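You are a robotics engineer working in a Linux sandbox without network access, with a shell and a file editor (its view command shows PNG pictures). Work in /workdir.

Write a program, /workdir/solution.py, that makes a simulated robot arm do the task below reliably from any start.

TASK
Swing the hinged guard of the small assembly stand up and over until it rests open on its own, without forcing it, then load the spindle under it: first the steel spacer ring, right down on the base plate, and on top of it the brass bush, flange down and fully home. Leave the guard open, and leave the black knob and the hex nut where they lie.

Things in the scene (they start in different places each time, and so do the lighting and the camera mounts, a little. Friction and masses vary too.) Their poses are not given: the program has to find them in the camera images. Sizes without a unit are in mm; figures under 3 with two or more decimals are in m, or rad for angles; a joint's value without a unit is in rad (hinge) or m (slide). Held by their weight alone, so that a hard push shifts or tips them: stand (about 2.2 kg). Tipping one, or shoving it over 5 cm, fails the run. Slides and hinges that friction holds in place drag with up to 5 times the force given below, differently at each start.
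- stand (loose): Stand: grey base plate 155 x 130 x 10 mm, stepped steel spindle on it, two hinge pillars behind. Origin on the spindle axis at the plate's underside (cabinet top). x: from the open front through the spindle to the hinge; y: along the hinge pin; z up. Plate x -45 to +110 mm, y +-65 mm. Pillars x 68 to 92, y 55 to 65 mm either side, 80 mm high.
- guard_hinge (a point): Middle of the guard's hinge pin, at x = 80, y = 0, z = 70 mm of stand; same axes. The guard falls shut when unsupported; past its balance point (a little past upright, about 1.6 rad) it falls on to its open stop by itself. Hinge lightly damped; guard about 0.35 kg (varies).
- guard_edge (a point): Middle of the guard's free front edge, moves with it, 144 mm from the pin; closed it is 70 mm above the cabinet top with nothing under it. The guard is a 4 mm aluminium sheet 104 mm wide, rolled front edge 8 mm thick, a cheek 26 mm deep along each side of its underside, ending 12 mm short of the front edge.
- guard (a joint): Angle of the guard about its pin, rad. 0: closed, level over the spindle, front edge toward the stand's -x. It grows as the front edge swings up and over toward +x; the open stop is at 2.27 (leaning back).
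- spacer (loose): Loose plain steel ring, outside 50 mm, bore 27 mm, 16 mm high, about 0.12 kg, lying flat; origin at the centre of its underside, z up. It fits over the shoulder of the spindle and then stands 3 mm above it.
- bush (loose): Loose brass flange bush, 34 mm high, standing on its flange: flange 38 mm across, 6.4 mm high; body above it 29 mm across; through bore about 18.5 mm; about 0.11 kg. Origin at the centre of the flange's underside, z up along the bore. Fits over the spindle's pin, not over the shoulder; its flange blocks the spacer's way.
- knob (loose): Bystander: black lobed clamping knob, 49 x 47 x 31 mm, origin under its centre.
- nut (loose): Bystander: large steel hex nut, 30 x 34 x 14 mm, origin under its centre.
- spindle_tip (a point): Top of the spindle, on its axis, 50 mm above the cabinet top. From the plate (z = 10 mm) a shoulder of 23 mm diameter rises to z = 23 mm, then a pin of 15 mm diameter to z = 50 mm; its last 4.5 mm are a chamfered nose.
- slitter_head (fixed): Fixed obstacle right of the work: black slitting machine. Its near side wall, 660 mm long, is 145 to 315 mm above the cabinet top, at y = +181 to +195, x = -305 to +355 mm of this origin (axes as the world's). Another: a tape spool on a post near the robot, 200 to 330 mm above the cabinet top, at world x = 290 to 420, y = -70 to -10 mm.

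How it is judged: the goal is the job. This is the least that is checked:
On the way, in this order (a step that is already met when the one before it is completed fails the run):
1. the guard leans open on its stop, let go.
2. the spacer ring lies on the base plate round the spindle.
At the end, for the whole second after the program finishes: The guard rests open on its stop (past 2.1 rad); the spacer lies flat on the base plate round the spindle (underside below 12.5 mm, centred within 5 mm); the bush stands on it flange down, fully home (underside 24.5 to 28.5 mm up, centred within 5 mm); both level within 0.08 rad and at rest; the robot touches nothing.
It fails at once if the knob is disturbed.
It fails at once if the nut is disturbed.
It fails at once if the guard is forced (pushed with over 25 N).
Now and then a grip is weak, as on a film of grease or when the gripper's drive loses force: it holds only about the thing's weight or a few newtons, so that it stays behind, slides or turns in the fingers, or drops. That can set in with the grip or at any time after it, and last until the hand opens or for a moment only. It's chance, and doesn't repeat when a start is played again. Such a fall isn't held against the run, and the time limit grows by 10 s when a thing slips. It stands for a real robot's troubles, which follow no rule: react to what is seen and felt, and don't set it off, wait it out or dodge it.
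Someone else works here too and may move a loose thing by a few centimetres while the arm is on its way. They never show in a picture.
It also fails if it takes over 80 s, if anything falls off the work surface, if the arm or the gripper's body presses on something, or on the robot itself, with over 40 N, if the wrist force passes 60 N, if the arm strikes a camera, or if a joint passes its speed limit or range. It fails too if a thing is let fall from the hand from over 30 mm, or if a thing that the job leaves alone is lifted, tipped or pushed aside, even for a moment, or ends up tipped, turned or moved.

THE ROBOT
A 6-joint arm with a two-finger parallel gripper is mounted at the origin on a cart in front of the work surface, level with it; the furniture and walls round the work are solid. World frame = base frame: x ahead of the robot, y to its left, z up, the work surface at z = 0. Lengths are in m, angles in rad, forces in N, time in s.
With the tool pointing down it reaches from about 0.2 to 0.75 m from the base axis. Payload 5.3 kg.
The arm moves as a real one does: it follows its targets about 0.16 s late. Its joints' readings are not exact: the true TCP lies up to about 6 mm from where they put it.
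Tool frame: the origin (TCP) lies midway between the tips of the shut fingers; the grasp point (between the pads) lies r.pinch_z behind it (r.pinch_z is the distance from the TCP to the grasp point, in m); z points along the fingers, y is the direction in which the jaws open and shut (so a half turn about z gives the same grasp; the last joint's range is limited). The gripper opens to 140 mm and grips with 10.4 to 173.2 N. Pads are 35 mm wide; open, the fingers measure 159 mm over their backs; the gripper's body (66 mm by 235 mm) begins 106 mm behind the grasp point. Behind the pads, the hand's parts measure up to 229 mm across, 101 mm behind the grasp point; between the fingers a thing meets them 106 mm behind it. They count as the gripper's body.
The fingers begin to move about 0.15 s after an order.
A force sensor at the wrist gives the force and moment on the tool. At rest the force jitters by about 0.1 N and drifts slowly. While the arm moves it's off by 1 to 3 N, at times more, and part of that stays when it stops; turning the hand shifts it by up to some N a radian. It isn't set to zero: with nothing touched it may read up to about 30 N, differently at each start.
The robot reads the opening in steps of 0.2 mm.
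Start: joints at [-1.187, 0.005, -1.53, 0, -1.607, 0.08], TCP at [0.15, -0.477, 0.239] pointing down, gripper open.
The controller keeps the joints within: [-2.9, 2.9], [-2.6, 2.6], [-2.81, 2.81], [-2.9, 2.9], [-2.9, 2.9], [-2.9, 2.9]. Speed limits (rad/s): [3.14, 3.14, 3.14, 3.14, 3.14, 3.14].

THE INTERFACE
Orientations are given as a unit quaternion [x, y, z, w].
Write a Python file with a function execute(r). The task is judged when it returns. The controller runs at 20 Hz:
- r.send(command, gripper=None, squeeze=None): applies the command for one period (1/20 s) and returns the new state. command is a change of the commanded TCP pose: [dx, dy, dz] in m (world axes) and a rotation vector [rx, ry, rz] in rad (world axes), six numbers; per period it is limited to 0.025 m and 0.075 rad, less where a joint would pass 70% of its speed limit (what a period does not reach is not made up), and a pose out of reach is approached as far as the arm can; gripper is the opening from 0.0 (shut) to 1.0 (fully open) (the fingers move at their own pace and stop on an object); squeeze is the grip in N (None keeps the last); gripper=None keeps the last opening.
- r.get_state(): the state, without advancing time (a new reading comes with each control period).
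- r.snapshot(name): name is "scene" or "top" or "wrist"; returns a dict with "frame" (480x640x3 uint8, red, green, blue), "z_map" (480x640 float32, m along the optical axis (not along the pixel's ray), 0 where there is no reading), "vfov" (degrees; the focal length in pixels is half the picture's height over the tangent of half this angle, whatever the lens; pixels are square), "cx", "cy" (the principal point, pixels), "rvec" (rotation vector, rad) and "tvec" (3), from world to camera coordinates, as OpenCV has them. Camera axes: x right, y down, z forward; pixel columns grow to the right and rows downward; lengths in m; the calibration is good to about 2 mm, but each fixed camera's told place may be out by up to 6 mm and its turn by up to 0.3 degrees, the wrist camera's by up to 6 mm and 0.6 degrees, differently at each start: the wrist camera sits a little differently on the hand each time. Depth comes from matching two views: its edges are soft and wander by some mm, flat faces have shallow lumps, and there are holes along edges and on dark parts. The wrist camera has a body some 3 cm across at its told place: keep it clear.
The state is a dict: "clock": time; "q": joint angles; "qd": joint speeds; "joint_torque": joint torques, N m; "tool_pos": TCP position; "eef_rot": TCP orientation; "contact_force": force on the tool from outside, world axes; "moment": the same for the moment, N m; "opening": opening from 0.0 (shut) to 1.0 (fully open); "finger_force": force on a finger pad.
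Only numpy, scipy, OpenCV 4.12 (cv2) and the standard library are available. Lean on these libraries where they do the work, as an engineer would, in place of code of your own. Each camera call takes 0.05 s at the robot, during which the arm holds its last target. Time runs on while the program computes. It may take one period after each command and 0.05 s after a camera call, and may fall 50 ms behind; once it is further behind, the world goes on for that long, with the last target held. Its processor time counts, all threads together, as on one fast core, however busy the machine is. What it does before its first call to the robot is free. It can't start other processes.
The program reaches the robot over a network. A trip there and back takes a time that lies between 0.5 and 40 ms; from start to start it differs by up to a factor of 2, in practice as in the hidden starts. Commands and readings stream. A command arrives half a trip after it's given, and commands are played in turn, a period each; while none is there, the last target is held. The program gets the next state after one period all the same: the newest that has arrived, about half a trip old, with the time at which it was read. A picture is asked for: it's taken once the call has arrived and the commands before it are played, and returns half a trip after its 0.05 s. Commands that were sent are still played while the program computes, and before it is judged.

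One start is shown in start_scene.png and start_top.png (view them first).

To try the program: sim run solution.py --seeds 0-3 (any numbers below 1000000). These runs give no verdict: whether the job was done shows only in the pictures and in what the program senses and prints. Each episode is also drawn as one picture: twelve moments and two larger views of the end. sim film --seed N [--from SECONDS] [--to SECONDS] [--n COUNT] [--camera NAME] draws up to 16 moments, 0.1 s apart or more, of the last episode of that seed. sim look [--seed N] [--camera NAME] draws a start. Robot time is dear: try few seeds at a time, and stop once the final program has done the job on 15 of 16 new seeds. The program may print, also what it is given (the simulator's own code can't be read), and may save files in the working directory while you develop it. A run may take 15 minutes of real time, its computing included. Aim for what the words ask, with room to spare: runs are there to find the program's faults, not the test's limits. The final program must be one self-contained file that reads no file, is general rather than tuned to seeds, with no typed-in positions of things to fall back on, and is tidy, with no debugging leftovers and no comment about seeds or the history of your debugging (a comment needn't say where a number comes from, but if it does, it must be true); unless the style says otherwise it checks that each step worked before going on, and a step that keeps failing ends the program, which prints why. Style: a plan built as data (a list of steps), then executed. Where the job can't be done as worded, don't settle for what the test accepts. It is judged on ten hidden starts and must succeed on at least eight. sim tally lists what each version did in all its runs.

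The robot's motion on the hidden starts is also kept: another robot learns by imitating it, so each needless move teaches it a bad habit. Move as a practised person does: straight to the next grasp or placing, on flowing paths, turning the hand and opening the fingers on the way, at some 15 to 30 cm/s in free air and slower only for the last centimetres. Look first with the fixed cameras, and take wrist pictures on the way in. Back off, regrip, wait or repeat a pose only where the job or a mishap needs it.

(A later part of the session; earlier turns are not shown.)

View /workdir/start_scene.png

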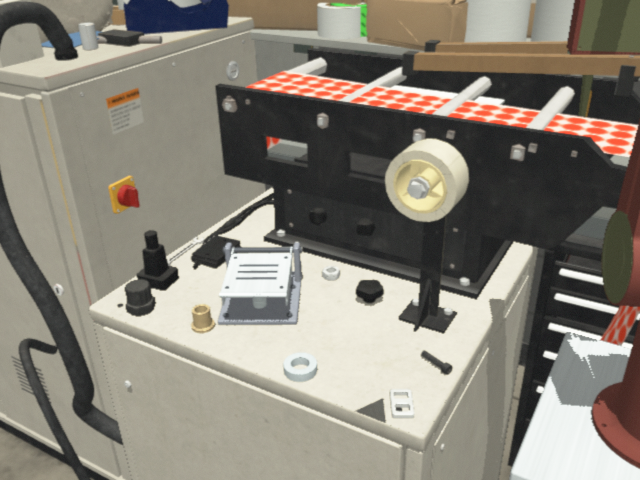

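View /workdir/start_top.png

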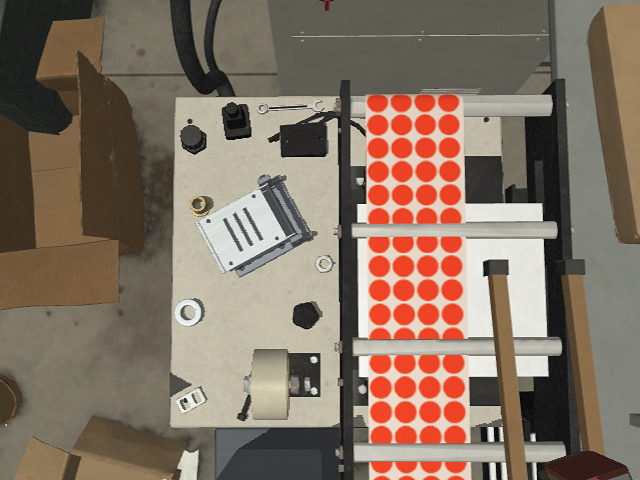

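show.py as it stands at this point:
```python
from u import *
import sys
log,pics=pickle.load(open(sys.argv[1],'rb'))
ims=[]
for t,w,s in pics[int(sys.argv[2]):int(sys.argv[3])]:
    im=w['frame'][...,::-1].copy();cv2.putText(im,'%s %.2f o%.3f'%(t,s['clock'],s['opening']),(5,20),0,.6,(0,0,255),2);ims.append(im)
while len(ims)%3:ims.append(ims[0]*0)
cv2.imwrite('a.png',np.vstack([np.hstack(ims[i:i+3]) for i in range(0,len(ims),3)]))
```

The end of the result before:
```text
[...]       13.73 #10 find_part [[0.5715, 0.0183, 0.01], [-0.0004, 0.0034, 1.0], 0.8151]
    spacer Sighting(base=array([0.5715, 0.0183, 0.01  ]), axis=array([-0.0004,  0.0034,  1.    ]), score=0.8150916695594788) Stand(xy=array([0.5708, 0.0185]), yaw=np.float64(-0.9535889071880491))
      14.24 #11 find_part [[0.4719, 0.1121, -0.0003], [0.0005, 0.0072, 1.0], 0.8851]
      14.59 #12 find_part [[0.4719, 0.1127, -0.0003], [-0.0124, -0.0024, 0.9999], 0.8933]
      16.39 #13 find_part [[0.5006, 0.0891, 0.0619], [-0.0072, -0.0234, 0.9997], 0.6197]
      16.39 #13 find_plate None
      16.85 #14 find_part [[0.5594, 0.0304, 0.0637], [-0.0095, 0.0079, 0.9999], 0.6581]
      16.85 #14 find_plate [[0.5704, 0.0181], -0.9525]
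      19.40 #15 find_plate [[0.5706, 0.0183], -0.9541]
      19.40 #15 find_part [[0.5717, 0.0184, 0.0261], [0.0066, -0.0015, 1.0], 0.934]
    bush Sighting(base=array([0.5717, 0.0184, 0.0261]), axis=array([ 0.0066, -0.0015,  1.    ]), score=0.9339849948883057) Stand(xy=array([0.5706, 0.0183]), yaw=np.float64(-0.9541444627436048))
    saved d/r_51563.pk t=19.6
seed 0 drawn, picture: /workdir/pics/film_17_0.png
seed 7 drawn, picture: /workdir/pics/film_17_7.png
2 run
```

View /workdir/pics/film_17_7.png

```bash
cd /workdir; python3 show.py d/r_27104.pk 11 20; cat > lg.py <<'E'
import pickle,numpy as np,sys
np.set_printoptions(precision=1,suppress=True,linewidth=170)
log,pics=pickle.load(open(sys.argv[1],'rb'))
for p,s,n in log:
  if float(sys.argv[2])<s['clock']<float(sys.argv[3]):print('%.2f'%s['clock'],n[:12],p[:3]*1e3,s['tool_pos']*1e3,s['contact_force'],'%.1f %.0f'%(s['opening']*140,s['finger_force']))
E
python3 lg.py d/r_27104.pk 8.5 18; python3 lg.py d/r_27104.pk 20.8 24
```

View /workdir/a.png

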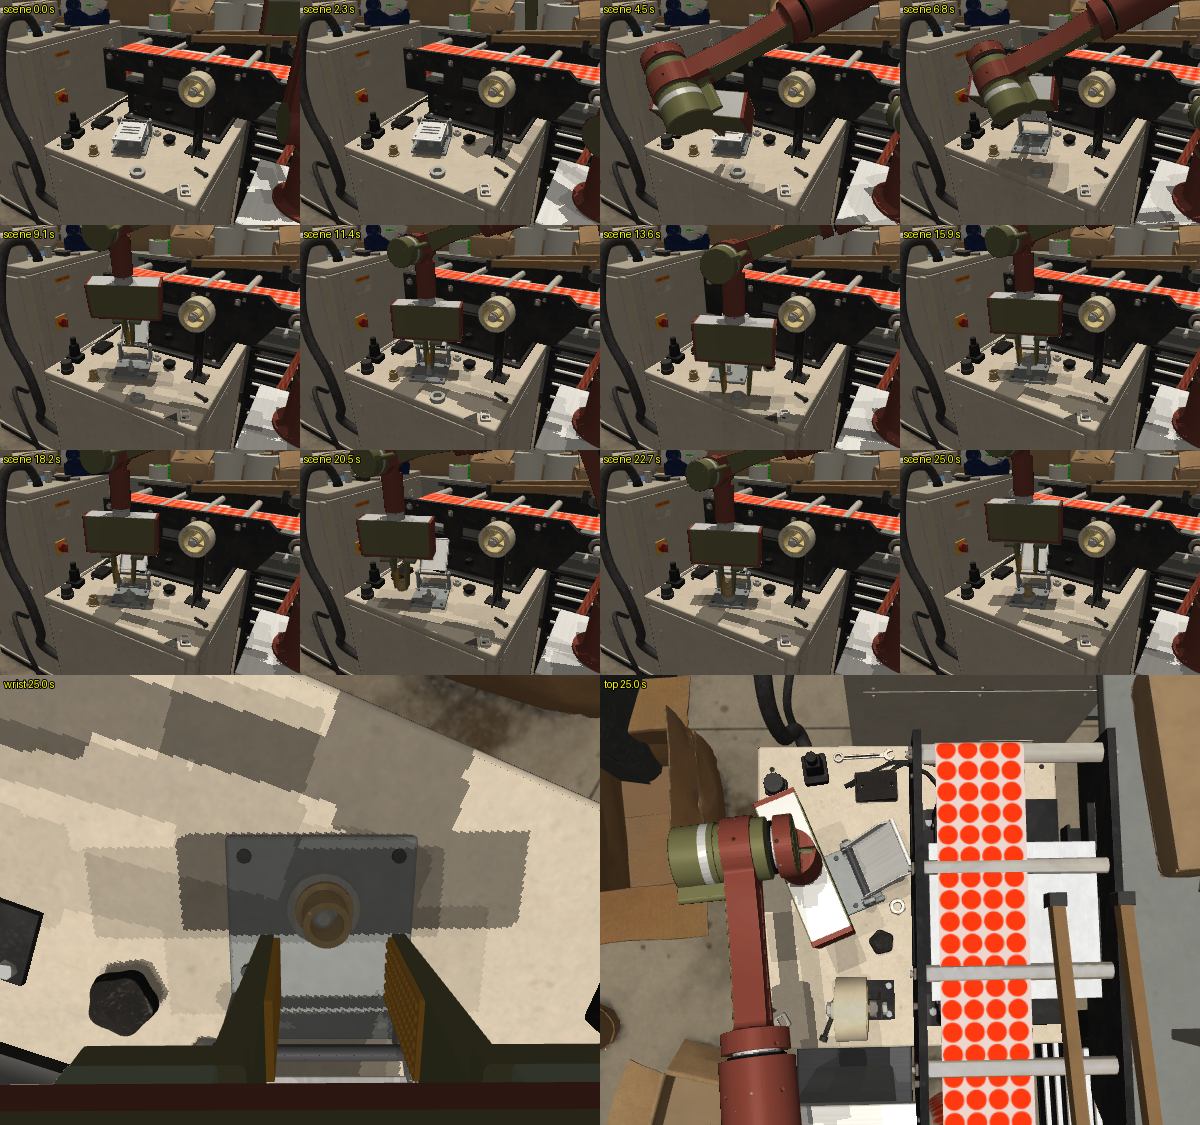

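```text
8.53 resting_angl [583.1   4.7 160.9] [584.7  -0.6 159.4] [-2.8 -9.9  1.1] 0.5 0
8.62 draw_stand_f [583.4   3.8 158.8] [583.9   2.4 159.8] [ -2.5 -10.    1.5] 0.5 0
8.68 draw_stand_f [584.1   1.9 154.3] [583.7   3.5 159.7] [-2.3 -8.8  1. ] 0.5 0
8.72 draw_stand_f [585.2  -0.9 147.4] [582.7   3.7 158.6] [-1.8 -8.5  1.4] 0.5 0
8.78 draw_stand_f [586.7  -4.6 138.3] [581.3   2.3 155.7] [ -4.4 -10.1   3.2] 4.8 0
8.82 draw_stand_f [588.2  -8.6 128.5] [581.6   0.6 150.6] [-2.6 -8.2  1.2] 6.8 0
8.88 draw_stand_f [589.6 -12.2 119.5] [582.2  -1.7 144.6] [ -1.3 -10.7   1.1] 7.5 0
8.93 draw_stand_f [590.9 -15.4 111.7] [583.2  -4.3 138.2] [ -3.1 -11.6   1.7] 7.9 0
8.97 draw_stand_f [591.9 -18.1 105. ] [584.4  -7.2 130.8] [ -1.3 -10.5   2.2] 7.9 0
9.03 draw_stand_f [592.8 -20.4  99.5] [585.5 -10.  123.4] [ -1.3 -11.7   0.5] 7.9 0
9.13 draw_stand_f [592.8 -21.9  92.8] [587.9 -14.8 110.2] [ -0.3 -13.4  -0.7] 8.1 0
9.18 draw_stand_f [592.9 -23.5  85.5] [589.  -16.6 106.2] [ -0.8 -11.6   1.1] 8.1 0
9.23 draw_stand_f [592.9 -25.   78.2] [589.9 -18.5 101.6] [ -1.4 -11.4   0.6] 8.1 0
9.28 draw_stand_f [592.9 -26.4  71.8] [590.5 -20.   95.9] [ -1.2 -12.5   0.9] 8.1 0
9.33 draw_stand_f [593.  -27.4  67. ] [590.7 -21.2  89.5] [ -1.1 -12.7   0.7] 8.1 0
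9.38 draw_stand_f [593.  -27.6  62. ] [590.7 -22.3  83.2] [ -1.9 -12.1   1.3] 8.1 0
9.43 draw_stand_f [593.  -27.8  57. ] [590.8 -23.1  77.4] [ -2.7 -12.7   0. ] 8.1 0
9.48 draw_stand_f [593. -28.  52.] [591.1 -23.9  71.9] [ -2.9 -14.    0.6] 8.1 0
9.53 draw_stand_f [593.  -28.1  47. ] [592.4 -24.7  66.7] [ -1.7 -11.3   0.6] 8.1 0
9.58 draw_stand_f [593.  -28.3  42.1] [594.3 -25.5  62. ] [ -1.7 -11.1   0.3] 8.1 0
9.63 draw_stand_f [593.  -28.5  37.1] [596.2 -26.2  57.4] [ -1.2 -11.4   2.5] 8.1 0
9.68 draw_stand_f [593.  -28.7  33.1] [596.9 -26.8  51.9] [ -1.6 -11.2   1.1] 8.1 0
9.73 draw_stand_f [593.  -28.8  30.8] [596.5 -27.3  46. ] [ -1.9 -13.   -0.4] 8.1 0
9.78 draw_stand_f [592.5 -27.5  30.2] [595.7 -27.7  40.5] [ -1.6 -11.7  -1.1] 8.1 0
9.83 draw_stand_f [591.9 -26.2  29.7] [594.8 -27.9  36.1] [ -1.8 -12.3  -0.4] 8.1 0
9.88 draw_stand_f [591.4 -24.9  29.1] [593.9 -27.6  33.1] [ -1.1 -12.6   0. ] 8.1 0
9.93 draw_stand_f [590.9 -23.6  28.5] [593.2 -27.2  31. ] [ -1.4 -13.1   0.2] 8.1 0
9.98 draw_stand_f [590.3 -21.7  28.5] [592.5 -26.9  29.6] [ -1.3 -11.8   0.4] 8.1 0
10.03 draw_stand_f [589.8 -19.8  28.5] [591.8 -26.8  28.5] [ -2.1 -12.7   0.8] 8.1 0
10.08 draw_stand_f [589.2 -17.9  28.4] [590.9 -26.   27.4] [ -1.7 -12.6   0.4] 8.1 0
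10.13 draw_stand_f [588.6 -15.9  28.4] [590.1 -24.5  26.4] [ -1.5 -12.1   0.4] 8.1 0
10.18 draw_stand_f [588.1 -14.   28.4] [589.1 -22.5  25.4] [ -2.4 -12.1   0.6] 8.1 0
10.23 draw_stand_f [587.5 -12.1  28.3] [588.3 -20.5  24.5] [  0.1 -19.2   3.8] 8.1 3
10.28 draw_stand_f [587.  -10.2  28.3] [588.1 -18.6  23.9] [  0.2 -17.1   6.4] 8.1 3
10.33 draw_stand_f [586.4  -8.3  28.3] [587.6 -16.6  23.8] [ -0.7 -17.5   6.9] 8.1 3
10.38 draw_stand_f [585.8  -6.3  28.2] [587.2 -14.6  23.8] [ -0.9 -17.7   8. ] 8.1 3
10.43 draw_stand_f [585.3  -4.4  28.2] [586.7 -12.6  23.8] [ -0.1 -17.4   8.1] 8.1 3
10.48 draw_stand_f [584.7  -2.5  28.1] [586.2 -10.6  23.8] [ -0.1 -17.6   7.6] 8.1 3
10.53 draw_stand_f [584.1  -0.6  28.1] [585.6  -8.7  23.8] [ -0.2 -17.9   8.3] 8.1 3
10.58 draw_stand_f [583.6   1.3  28.1] [585.   -6.7  23.7] [ -0.3 -17.1   8.5] 8.1 3
10.63 draw_stand_f [583.    3.2  28. ] [584.5  -4.9  23.7] [ -1.  -17.2   8.6] 8.1 3
10.68 draw_stand_f [582.5   4.9  28. ] [583.9  -2.9  23.7] [ -1.1 -16.8   8.3] 8.1 3
10.73 draw_stand_f [582.5   5.   28. ] [583.4  -1.   23.6] [ -0.8 -16.6   7.7] 8.1 3
10.78 settle [582.5   5.   28. ] [582.9   0.5  23.6] [ -0.8 -16.2   7.4] 8.1 3
10.83 settle [582.5   5.   28. ] [582.6   1.6  23.5] [ -0.4 -16.2   7.7] 8.1 3
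10.88 settle [582.5   5.   28. ] [582.4   2.1  23.5] [ -0.5 -17.    7.5] 8.1 3
10.93 settle [582.5   5.   28. ] [582.3   2.4  23.5] [ -0.  -17.2   7.4] 8.1 3
10.98 settle [582.5   5.   28. ] [582.3   2.5  23.5] [  0.1 -17.2   7.5] 8.1 3
11.03 settle [582.5   5.   28. ] [582.3   2.6  23.5] [  0.2 -17.4   7.4] 8.1 3
11.08 settle [582.5   5.   28. ] [582.3   2.6  23.5] [  0.  -17.3   7.3] 8.1 3
11.13 settle [582.5   5.   28. ] [582.3   2.6  23.5] [  0.  -17.4   7.4] 8.1 3
11.18 settle [582.5   5.   28. ] [582.3   2.6  23.5] [ -0.1 -17.5   7.4] 8.1 3
11.23 settle [582.5   5.   28. ] [582.3   2.6  23.5] [  0.  -17.4   7.4] 8.1 3
11.28 draw_stand_f [582.8   4.2  31.1] [582.3   2.6  23.5] [  0.1 -17.5   7.1] 8.1 3
11.33 draw_stand_f [583.5   2.6  37.4] [582.3   2.6  23.6] [ -0.1 -17.7   3.8] 8.1 3
11.38 draw_stand_f [584.2   0.8  44.7] [582.3   2.7  23.9] [ -1.6 -15.   -4.2] 8.1 2
11.43 draw_stand_f [584.9  -1.   51.9] [581.8   2.7  25.6] [  0.9 -14.6  -5.9] 8.1 2
11.48 draw_stand_f [585.6  -2.9  59.1] [581.    2.5  30.4] [ -0.7 -12.5  -3.6] 8.1 1
11.53 draw_stand_f [586.2  -4.3  65. ] [581.3   1.7  37.5] [ -4.4 -12.1  -0. ] 8.1 0
11.63 resting_angl [586.2  -4.4  72.1] [584.3  -0.7  52.5] [ -1.9 -12.6   3.3] 8.1 0
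11.68 resting_angl [585.5  -3.1  79.3] [585.2  -0.8  58.1] [ -0.7 -10.4   1.6] 8.1 0
11.73 resting_angl [584.2  -0.3  87. ] [585.1  -0.4  63.4] [ -3.9 -15.   -1.7] 8.1 0
11.78 resting_angl [582.8   2.7  94.7] [586.5  -0.1  71.1] [ -2.  -15.4  -1.2] 3.4 0
11.83 resting_angl [581.4   5.6 102.4] [587.2   0.5  79.4] [ -0.5 -14.8   0.3] 1.3 0
11.88 resting_angl [580.1   8.6 110.1] [586.3   1.9  87.1] [ -3.3 -11.1   0.8] 0.5 0
11.93 resting_angl [578.7  11.5 117.8] [585.    4.1  94.6] [ -1.1 -11.9   2.2] 0.5 0
11.98 resting_angl [577.3  14.4 125.5] [583.9   7.  102.1] [ -0.7 -11.1   1.3] 0.5 0
12.03 resting_angl [575.9  17.4 133.2] [582.2   9.9 109.6] [ -2.7 -10.4   0.1] 0.5 0
12.08 resting_angl [574.7  19.9 139.8] [580.6  12.8 117. ] [ -2.2 -10.6  -0. ] 0.5 0
12.13 resting_angl [573.8  22.  145.1] [579.1  15.6 124.4] [-2.6 -9.5  2.2] 0.5 0
12.18 resting_angl [573.   23.5 149.3] [577.8  18.2 131.3] [-3.2 -9.   1.3] 0.5 0
12.28 pick [570.7  26.6 150.3] [576.4  22.5 142.5] [-2.  -9.8  1.7] 0.5 0
12.33 pick [566.8  31.2 149.7] [575.6  24.4 145.9] [ -1.7 -10.2   1.6] 0.5 0
12.38 pick [561.3  37.3 146.5] [574.   26.9 148. ] [ -2.3 -10.6   1.4] 0.5 0
12.43 pick [554.3  44.7 140.8] [571.2  30.1 148.5] [ -2.8 -10.5   1.5] 7.0 0
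12.48 pick [546.2  53.1 133.1] [568.   32.9 148.1] [ -2.3 -11.2   2.1] 19.0 0
12.53 pick [538.2  61.5 125.4] [562.6  36.8 145.5] [ -0.2 -16.1   2.8] 32.9 0
12.58 pick [530.1  69.9 117.7] [553.9  43.7 140.2] [ -1.6 -12.7   0.1] 47.4 0
12.63 pick [522.   78.4 110. ] [545.   51.7 133.3] [-1.8 -9.1 -0. ] 61.1 0
12.68 pick [514.8  85.8 103.2] [536.8  60.2 125.9] [-1.5 -9.8  1.2] 66.8 0
12.73 pick [508.6  92.3  97.2] [528.8  68.6 118.5] [ -2.4 -11.7   0.7] 69.0 0
12.84 pick [501.9  98.2  88.3] [514.1  84.2 105. ] [-3.9 -9.3  1.1] 69.9 0
12.89 pick [496.  103.4  80.4] [509.9  88.8 100.5] [ -3.6 -11.    3.1] 70.0 0
12.94 pick [491.  107.8  73.6] [505.6  93.   95.1] [ -2.7 -11.6   2.6] 70.0 0
12.99 pick [486.8 111.5  68. ] [500.5  97.8  88.6] [ -1.7 -11.2   1.3] 70.0 0
13.04 pick [483.5 114.4  63.6] [495.2 102.6  81.9] [ -2.4 -12.9   0.1] 70.0 0
13.09 pick [481.1 116.6  60.3] [490.4 106.9  75.7] [ -2.5 -12.1   1.5] 70.0 0
13.14 pick [479.5 118.   58.2] [486.3 110.5  70.5] [ -3.9 -11.7   0.6] 70.0 0
13.24 pick [478.5 118.8  53.3] [480.9 115.6  63.1] [ -2.8 -11.2   0.4] 70.0 0
13.29 pick [478.1 119.1  45.8] [480.1 117.   60.3] [ -0.9 -12.5   1.1] 70.0 0
13.34 pick [477.8 119.5  38.4] [479.9 118.1  57.2] [ -0.8 -13.5   1. ] 70.0 0
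13.39 pick [477.4 119.7  31.9] [480.1 118.9  53.2] [ -3.1 -12.9   2.4] 70.0 0
13.44 pick [477.2 119.9  27.1] [480.1 119.5  47.7] [ -0.9 -12.9   1.4] 70.0 0
13.49 pick [477.2 120.   22.1] [479.6 119.8  41.3] [ -1.4 -12.8   0.5] 70.0 0
13.54 pick [477.1 120.   17.1] [478.9 119.9  35. ] [ -1.8 -12.9  -1.4] 70.0 0
13.59 pick [477.1 120.   12.1] [478.5 119.9  28.9] [ -1.6 -12.6  -0.7] 70.0 0
13.64 pick [477.1 120.    7.6] [478.1 119.9  23. ] [ -2.3 -13.    0.2] 70.0 0
13.69 pick [477.1 120.1   4.6] [477.9 119.8  17.4] [ -2.1 -12.8  -0.2] 70.0 0
13.74 pick [477.  120.1   3.5] [477.6 119.8  12.3] [ -1.4 -13.1  -0.9] 70.0 0
13.79 settle [477.  120.1   3.5] [477.3 119.7   8.2] [ -1.4 -12.1   0.5] 70.0 0
13.84 settle [477.  120.1   3.5] [477.  119.6   5.4] [ -2.2 -12.1  -0.7] 70.0 0
13.89 settle [477.  120.1   3.5] [477.  119.6   3.7] [ -2.2 -12.2  -0.5] 70.0 0
13.94 pick [477.  120.1   3.5] [477.  119.7   2.8] [ -2.  -12.    0.3] 70.0 0
13.99 pick [477.  120.1   3.5] [477.1 119.7   2.4] [ -1.9 -12.    0.2] 70.0 0
14.04 pick [477.  120.1   3.5] [477.2 119.7   2.2] [ -1.9 -12.2   0.5] 70.0 0
14.09 pick [477.  120.1   3.5] [477.2 119.8   2.1] [ -1.8 -12.    0.7] 63.6 0
14.14 pick [477.  120.1   3.5] [477.2 119.8   2. ] [ -1.5 -11.8   1.1] 51.5 2
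14.19 pick [477.  120.1   3.5] [477.3 119.8   2. ] [ -2.  -12.2   1.9] 49.8 30
14.24 pick [477.  120.1   3.5] [477.3 119.8   2. ] [ -2.2 -12.2   1.9] 49.8 30
14.29 load [477.  120.1   6.8] [477.3 119.8   2. ] [ -2.  -12.3   1.8] 49.8 30
14.34 load [477.  120.1  13.3] [477.3 119.8   2. ] [ -2.  -12.3   1.8] 49.8 30
14.39 load [477.  120.1  23. ] [477.3 119.8   2. ] [ -1.4 -12.1   1.5] 49.8 30
14.44 load [477.  120.1  35. ] [475.3 119.2   3.1] [ -2.1 -12.   -5.3] 49.8 30
14.49 load [477.  120.1  45.4] [473.  118.5   8.3] [ -4.6 -13.2  -3.9] 49.8 30
14.54 load [479.  118.1  54.1] [472.9 118.5  16.6] [ -2.3 -12.3  -2.6] 49.8 30
14.59 load [482.9 114.2  61. ] [473.8 118.4  25.9] [ -1.3 -10.5  -0.6] 49.8 30
14.64 load [488.6 108.4  66. ] [475.7 117.4  35. ] [ -3.3 -10.4  -1. ] 49.8 30
14.69 load [496.1 100.8  69. ] [478.6 115.   43.1] [-3.8 -9.9  1.7] 49.8 30
14.74 load [505.3  91.6  69.7] [483.1 111.1  50.3] [ -4.7 -10.7  -1.2] 49.8 30
14.79 load [514.3  82.5  69.4] [489.8 105.8  57. ] [-4.  -9.3  2.5] 49.8 30
14.84 load [522.1  74.5  69.2] [497.6  99.   61.4] [ -0.7 -11.    1.5] 49.8 30
14.89 load [528.8  67.8  68.9] [505.6  91.4  63.7] [ -2.  -11.4   2.1] 49.8 30
14.99 load [537.8  58.6  68.9] [519.5  77.2  65.1] [ -2.9 -12.9   0.5] 49.8 30
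15.04 load [545.9  50.2  68.7] [524.7  71.3  65.4] [ -3.4 -11.8   0.7] 49.8 30
15.09 load [553.   43.   68.6] [531.   64.8  65.7] [ -1.5 -11.6   2. ] 49.8 30
15.14 load [558.9  37.   68.5] [538.1  57.9  65.8] [ -1.  -12.   -0.1] 49.8 30
15.19 load [563.6  32.1  68.4] [545.1  50.9  65.8] [ -0.4 -11.3  -0.3] 49.8 30
15.24 load [567.3  28.3  68.3] [551.4  44.4  65.6] [ -0.5 -12.9   0. ] 49.8 30
15.29 load [569.8  25.8  68.2] [556.9  38.6  65.5] [  0.6 -13.8  -0. ] 49.8 30
15.34 load [571.1  24.4  68.2] [561.5  33.7  65.5] [ -0.8 -13.4   0.7] 49.8 30
15.45 load [572.5  23.2  64.9] [567.9  27.1  65.7] [ -1.3 -11.7  -0.7] 49.8 30
15.50 load [573.5  22.6  61. ] [569.5  25.6  65.3] [ -1.3 -11.8   0.6] 49.8 30
15.55 load [574.   22.3  58.7] [570.   24.3  63.9] [ -1.7 -12.4   0.7] 49.8 30
15.60 load [574.2  22.2  58.2] [569.5  23.3  61.7] [ -2.3 -12.4  -0.6] 49.8 30
15.65 settle [574.2  22.2  58.2] [569.4  22.6  59.6] [ -3.1 -13.   -0.9] 49.8 30
15.70 settle [574.2  22.2  58.2] [570.6  22.4  58.2] [ -0.8 -12.3  -1.2] 49.8 30
15.75 settle [574.2  22.2  58.2] [571.6  22.2  57.3] [ -1.2 -12.5  -1. ] 49.8 30
15.80 load [574.2  22.2  54.9] [572.3  22.2  56.9] [ -1.7 -12.1  -0.5] 49.8 30
15.85 load [574.2  22.2  49.9] [573.2  22.2  56.4] [ -2.4 -11.6   0.5] 49.8 30
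15.90 load [574.2  22.2  44.9] [574.9  22.4  55.5] [ -2.6 -11.5   0.4] 49.8 30
15.95 load [574.2  22.2  39.9] [577.   22.6  53.8] [ -1.9 -12.4   1.8] 49.8 30
16.00 load [574.2  22.2  35.2] [577.8  22.6  50.3] [ -2.8 -10.7   1.8] 49.8 30
16.05 load [574.2  22.2  32. ] [577.5  22.6  45.5] [ -2.9 -12.3   1.1] 49.8 30
16.10 load [574.2  22.2  30.5] [576.7  22.5  40.5] [ -2.7 -12.   -0.5] 49.8 30
16.15 load [574.2  22.2  29. ] [575.9  22.4  36.1] [ -2.  -11.3  -0.5] 49.8 30
16.20 load [574.2  22.2  27.5] [575.3  22.3  32.7] [ -1.7 -12.1  -1.8] 49.8 30
16.25 load [574.2  22.2  26. ] [575.   22.2  30.1] [ -2.1 -11.9  -1.7] 49.8 30
16.30 load [574.2  22.2  24.5] [574.8  22.2  28. ] [ -1.9 -12.   -0.5] 49.8 30
16.35 load [574.2  22.2  23. ] [574.7  22.2  26.2] [ -2.2 -12.5  -1.6] 49.8 30
16.40 load [574.2  22.2  21.5] [574.6  22.1  24.5] [ -1.9 -12.5  -0.2] 49.8 30
16.45 load [574.2  22.2  20.3] [574.5  22.1  22.9] [ -1.4 -12.4  -0.3] 49.8 30
16.50 load [574.2  22.2  18.2] [574.5  22.1  21.4] [ -1.6 -11.8   0.1] 49.8 30
16.55 load [574.2  22.2  17.2] [574.4  22.1  19.9] [ -1.1 -11.6  -0.3] 49.8 30
16.60 load [574.2  22.2  16.2] [574.4  22.1  18.3] [ -1.9 -12.2  -0.4] 49.8 30
16.65 load [574.2  22.2  15.2] [574.3  22.1  16.9] [ -1.8 -11.6  -0. ] 49.8 30
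16.70 load [574.2  22.2  14.2] [574.3  22.1  15.6] [ -1.4 -11.8  -0.5] 49.8 30
16.75 load [574.2  22.2  13.2] [574.3  22.1  14.5] [ -1.5 -11.9  -0.9] 49.8 30
16.80 load [574.2  22.2  12.2] [574.3  22.1  13.4] [ -1.2 -12.1  -0.2] 49.8 30
16.85 load [574.2  22.2  11.2] [574.3  22.1  12.4] [ -1.7 -12.3  -0.3] 49.8 30
16.90 settle [574.2  22.2  11.2] [574.3  22.1  11.8] [ -4.6 -11.9  13.3] 49.8 30
16.95 settle [574.2  22.2  11.2] [574.6  22.1  11.8] [ -5.  -12.1  15.4] 49.8 30
17.00 settle [574.2  22.2  11.2] [574.9  22.1  11.8] [ -5.  -12.6  15.9] 49.8 30
17.05 settle [574.2  22.2  11.2] [575.1  22.1  11.8] [ -5.1 -12.3  16. ] 49.8 30
17.10 settle [574.2  22.2  11.2] [575.1  22.1  11.8] [ -5.7 -12.5  16.3] 49.8 30
17.15 settle [574.2  22.2  11.2] [575.1  22.1  11.8] [ -5.7 -12.7  16.4] 49.8 30
17.20 settle [574.2  22.2  11.2] [575.1  22.1  11.7] [ -5.7 -12.5  16.4] 49.8 30
17.25 settle [574.2  22.2  11.2] [575.1  22.1  11.8] [ -5.8 -12.5  16.4] 49.8 30
17.30 settle [574.2  22.2  11.2] [575.1  22.1  11.8] [ -5.7 -12.5  16.4] 49.8 30
17.35 settle [574.2  22.2  11.2] [575.1  22.1  11.8] [ -5.7 -12.5  16.4] 49.8 30
17.40 release [574.2  22.2  11.2] [575.1  22.1  11.8] [ -5.8 -12.6  16.4] 49.8 30
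17.45 release [574.2  22.2  11.2] [575.1  22.1  11.8] [ -5.7 -12.5  16.4] 49.8 30
17.50 release [574.2  22.2  11.2] [575.1  22.1  11.7] [ -5.7 -12.5  16.4] 49.8 30
17.55 release [574.2  22.2  11.2] [575.3  22.2  11. ] [ -1.2 -11.8   0.6] 56.2 0
17.60 release [574.2  22.2  14.5] [574.9  22.1  10.2] [ -2.  -12.3   0.4] 65.0 0
17.65 release [574.2  22.2  21. ] [574.8  22.1  10.1] [ -1.4 -12.1   1.4] 68.3 0
17.70 release [574.2  22.2  30.7] [574.8  22.1  10.1] [ -2.  -12.    0.7] 69.3 0
17.75 release [574.2  22.2  43. ] [573.   21.9  10.7] [ -0.9 -11.3  -3. ] 69.9 0
17.80 release [574.2  22.2  53.7] [570.3  21.7  15.1] [ -2.5 -11.8  -3.3] 69.9 0
17.85 release [574.2  22.2  62.7] [569.9  21.6  23.3] [ -2.9 -12.1  -2.9] 70.0 0
17.90 release [574.2  22.2  70.1] [570.6  21.7  32.9] [ -1.1 -11.7   0.5] 70.0 0
20.81 load [581.8  28.7  74.9] [598.6  46.3  73.4] [ -1.6 -12.4   1. ] 28.0 30
20.86 load [578.8  26.3  74.9] [592.3  41.1  73.4] [ -2.4 -11.8   0.6] 28.0 30
20.91 load [577.2  24.9  74.9] [587.   36.8  73.4] [ -3.  -11.9   0.3] 28.0 30
21.01 load [575.8  24.   71.5] [580.5  30.8  73.2] [ -2.6 -12.1   0.5] 28.0 30
21.06 load [575.1  23.7  67.6] [578.9  28.8  72.6] [ -1.6 -12.9   0.4] 28.0 30
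21.11 load [574.6  23.5  65.2] [577.7  27.3  71. ] [ -1.8 -11.9   0.8] 28.0 30
21.16 load [574.5  23.4  64.7] [576.5  26.1  68.6] [ -1.7 -12.5  -0.3] 28.0 30
21.21 settle [574.5  23.4  64.7] [575.5  25.2  66.2] [ -1.6 -12.4  -0.7] 28.0 30
21.26 settle [574.5  23.4  64.7] [574.9  24.6  64.4] [ -2.  -12.2  -0.9] 28.0 30
21.31 settle [574.5  23.4  64.7] [574.5  24.2  63.5] [ -1.8 -12.1  -0.9] 28.0 30
21.36 settle [574.5  23.4  64.7] [574.5  23.9  63. ] [ -2.  -11.9  -0.3] 28.0 30
21.41 load [574.5  23.4  63.7] [574.5  23.7  62.8] [ -2.  -12.1  -0. ] 28.0 30
21.46 load [574.5  23.4  62.2] [574.6  23.6  62.6] [ -2.1 -12.1   0.6] 28.0 30
21.51 load [574.5  23.4  60.7] [574.7  23.5  62.2] [ -2.  -12.1   0.3] 28.0 30
21.56 load [574.5  23.4  59.2] [574.8  23.4  61.6] [ -1.9 -11.9  -0.3] 28.0 30
21.61 load [574.5  23.4  57.7] [574.9  23.4  60.8] [ -1.7 -12.1  -0.5] 28.0 30
21.66 load [574.5  23.4  56.2] [575.1  23.4  60.1] [ -1.5 -11.7  -0.3] 28.0 30
21.71 load [574.5  23.4  54.7] [575.3  23.4  59.2] [ -1.8 -12.6  -0.3] 28.0 30
21.76 load [574.5  23.4  51.7] [575.5  23.4  58.4] [ -1.6 -12.1  -0.2] 28.0 30
21.81 load [574.5  23.4  48.7] [575.8  23.4  57.4] [ -2.  -12.4  -0. ] 28.0 30
21.86 load [574.5  23.4  45.7] [576.1  23.5  55.7] [ -1.5 -12.3   1.4] 28.0 30
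21.91 load [574.5  23.4  42.7] [575.9  23.5  53. ] [ -3.4 -11.6   2.9] 28.0 30
21.96 load [574.5  23.4  40.6] [575.4  23.4  49.7] [ -4.  -12.   -0.3] 28.0 30
22.01 load [574.5  23.4  39.6] [575.3  23.4  46.3] [ -2.8 -11.4   0.1] 28.0 30
22.06 load [574.5  23.4  38.6] [575.1  23.4  43.4] [ -2.6 -12.7   0.1] 28.0 30
22.11 load [574.5  23.4  37.6] [575.   23.4  41. ] [ -1.7 -12.3  -0.2] 28.0 30
22.16 load [574.5  23.4  36.6] [574.9  23.3  39.2] [ -2.3 -12.3  -0.6] 28.0 30
22.21 load [574.5  23.4  35.6] [574.9  23.3  37.6] [ -2.4 -11.5   0.1] 28.0 30
22.26 load [574.5  23.4  34.6] [574.8  23.3  36.3] [ -1.9 -12.4  -0. ] 28.0 30
22.31 load [574.5  23.4  33.7] [574.8  23.3  35.1] [ -1.8 -12.4   0.2] 28.0 30
22.36 settle [574.5  23.4  33.7] [574.8  23.3  34.2] [ -4.7 -12.3  14.8] 28.0 30
22.41 settle [574.5  23.4  33.7] [575.   23.3  34.2] [ -4.5 -11.9  15.4] 28.0 30
22.46 settle [574.5  23.4  33.7] [575.1  23.3  34.2] [ -6.8 -10.3  16.5] 28.0 30
22.51 settle [574.5  23.4  33.7] [575.1  23.3  34.2] [ -7.4 -10.4  16.8] 28.0 30
22.56 settle [574.5  23.4  33.7] [575.1  23.3  34.2] [ -7.7 -10.4  17. ] 28.0 30
22.61 settle [574.5  23.4  33.7] [575.1  23.3  34.2] [ -7.9 -10.5  17.1] 28.0 30
22.66 settle [574.5  23.4  33.7] [575.1  23.3  34.2] [ -8.  -10.5  17.1] 28.0 30
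22.71 settle [574.5  23.4  33.7] [575.1  23.3  34.2] [ -8.1 -10.4  17.2] 28.0 30
22.76 settle [574.5  23.4  33.7] [575.1  23.3  34.2] [ -8.1 -10.5  17.3] 28.0 30
22.81 settle [574.5  23.4  33.7] [575.1  23.3  34.2] [ -8.1 -10.5  17.2] 28.0 30
22.86 release [574.5  23.4  33.7] [575.1  23.2  34.2] [ -8.1 -10.4  17.2] 28.0 30
22.91 release [574.5  23.4  33.7] [575.1  23.3  34.2] [ -8.1 -10.3  17.3] 28.0 30
22.96 release [574.5  23.4  33.7] [575.1  23.3  34.2] [ -8.1 -10.4  17.1] 28.0 30
23.01 release [574.5  23.4  33.7] [575.5  23.3  33.4] [ -1.3 -11.6   0.4] 34.5 0
23.06 release [574.5  23.4  36.9] [575.3  23.3  32.6] [ -2.  -11.8   0.2] 43.6 0
23.11 release [574.5  23.4  43.4] [575.2  23.2  32.5] [ -1.8 -11.8   1.4] 47.1 0
23.16 release [574.5  23.4  53.2] [575.2  23.3  32.5] [ -2.1 -11.9   0.8] 48.3 0
23.21 release [574.5  23.4  66.2] [573.5  23.1  33.2] [ -0.5 -10.8  -2.3] 48.9 0
23.26 release [574.5  23.4  78.3] [571.1  22.8  37.6] [ -3.4 -12.9  -1.9] 48.9 0
23.31 release [574.5  23.4  88.8] [570.7  22.8  46.1] [ -3.5 -12.4  -2.1] 49.0 0
23.36 release [574.5  23.4  97.6] [571.3  22.8  56.3] [ -2.1 -12.3   0.2] 49.0 0
23.41 release [574.5  23.4 104.8] [571.9  22.9  66.8] [ -0.7 -12.6   0.7] 49.0 0
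23.52 execute [574.4  23.5 111.1] [572.9  23.   85.6] [ -0.9 -12.2   1.9] 49.0 0
23.57 execute [574.3  23.6 115.7] [572.8  23.   91.7] [ -2.  -11.8   2.4] 49.0 0
23.62 execute [574.2  23.6 118.7] [572.8  23.   97.7] [ -1.4 -12.5   2.2] 49.0 0
23.67 execute [574.2  23.7 120. ] [573.   23.  103.5] [ -1.6 -13.5   2.9] 49.0 0
```

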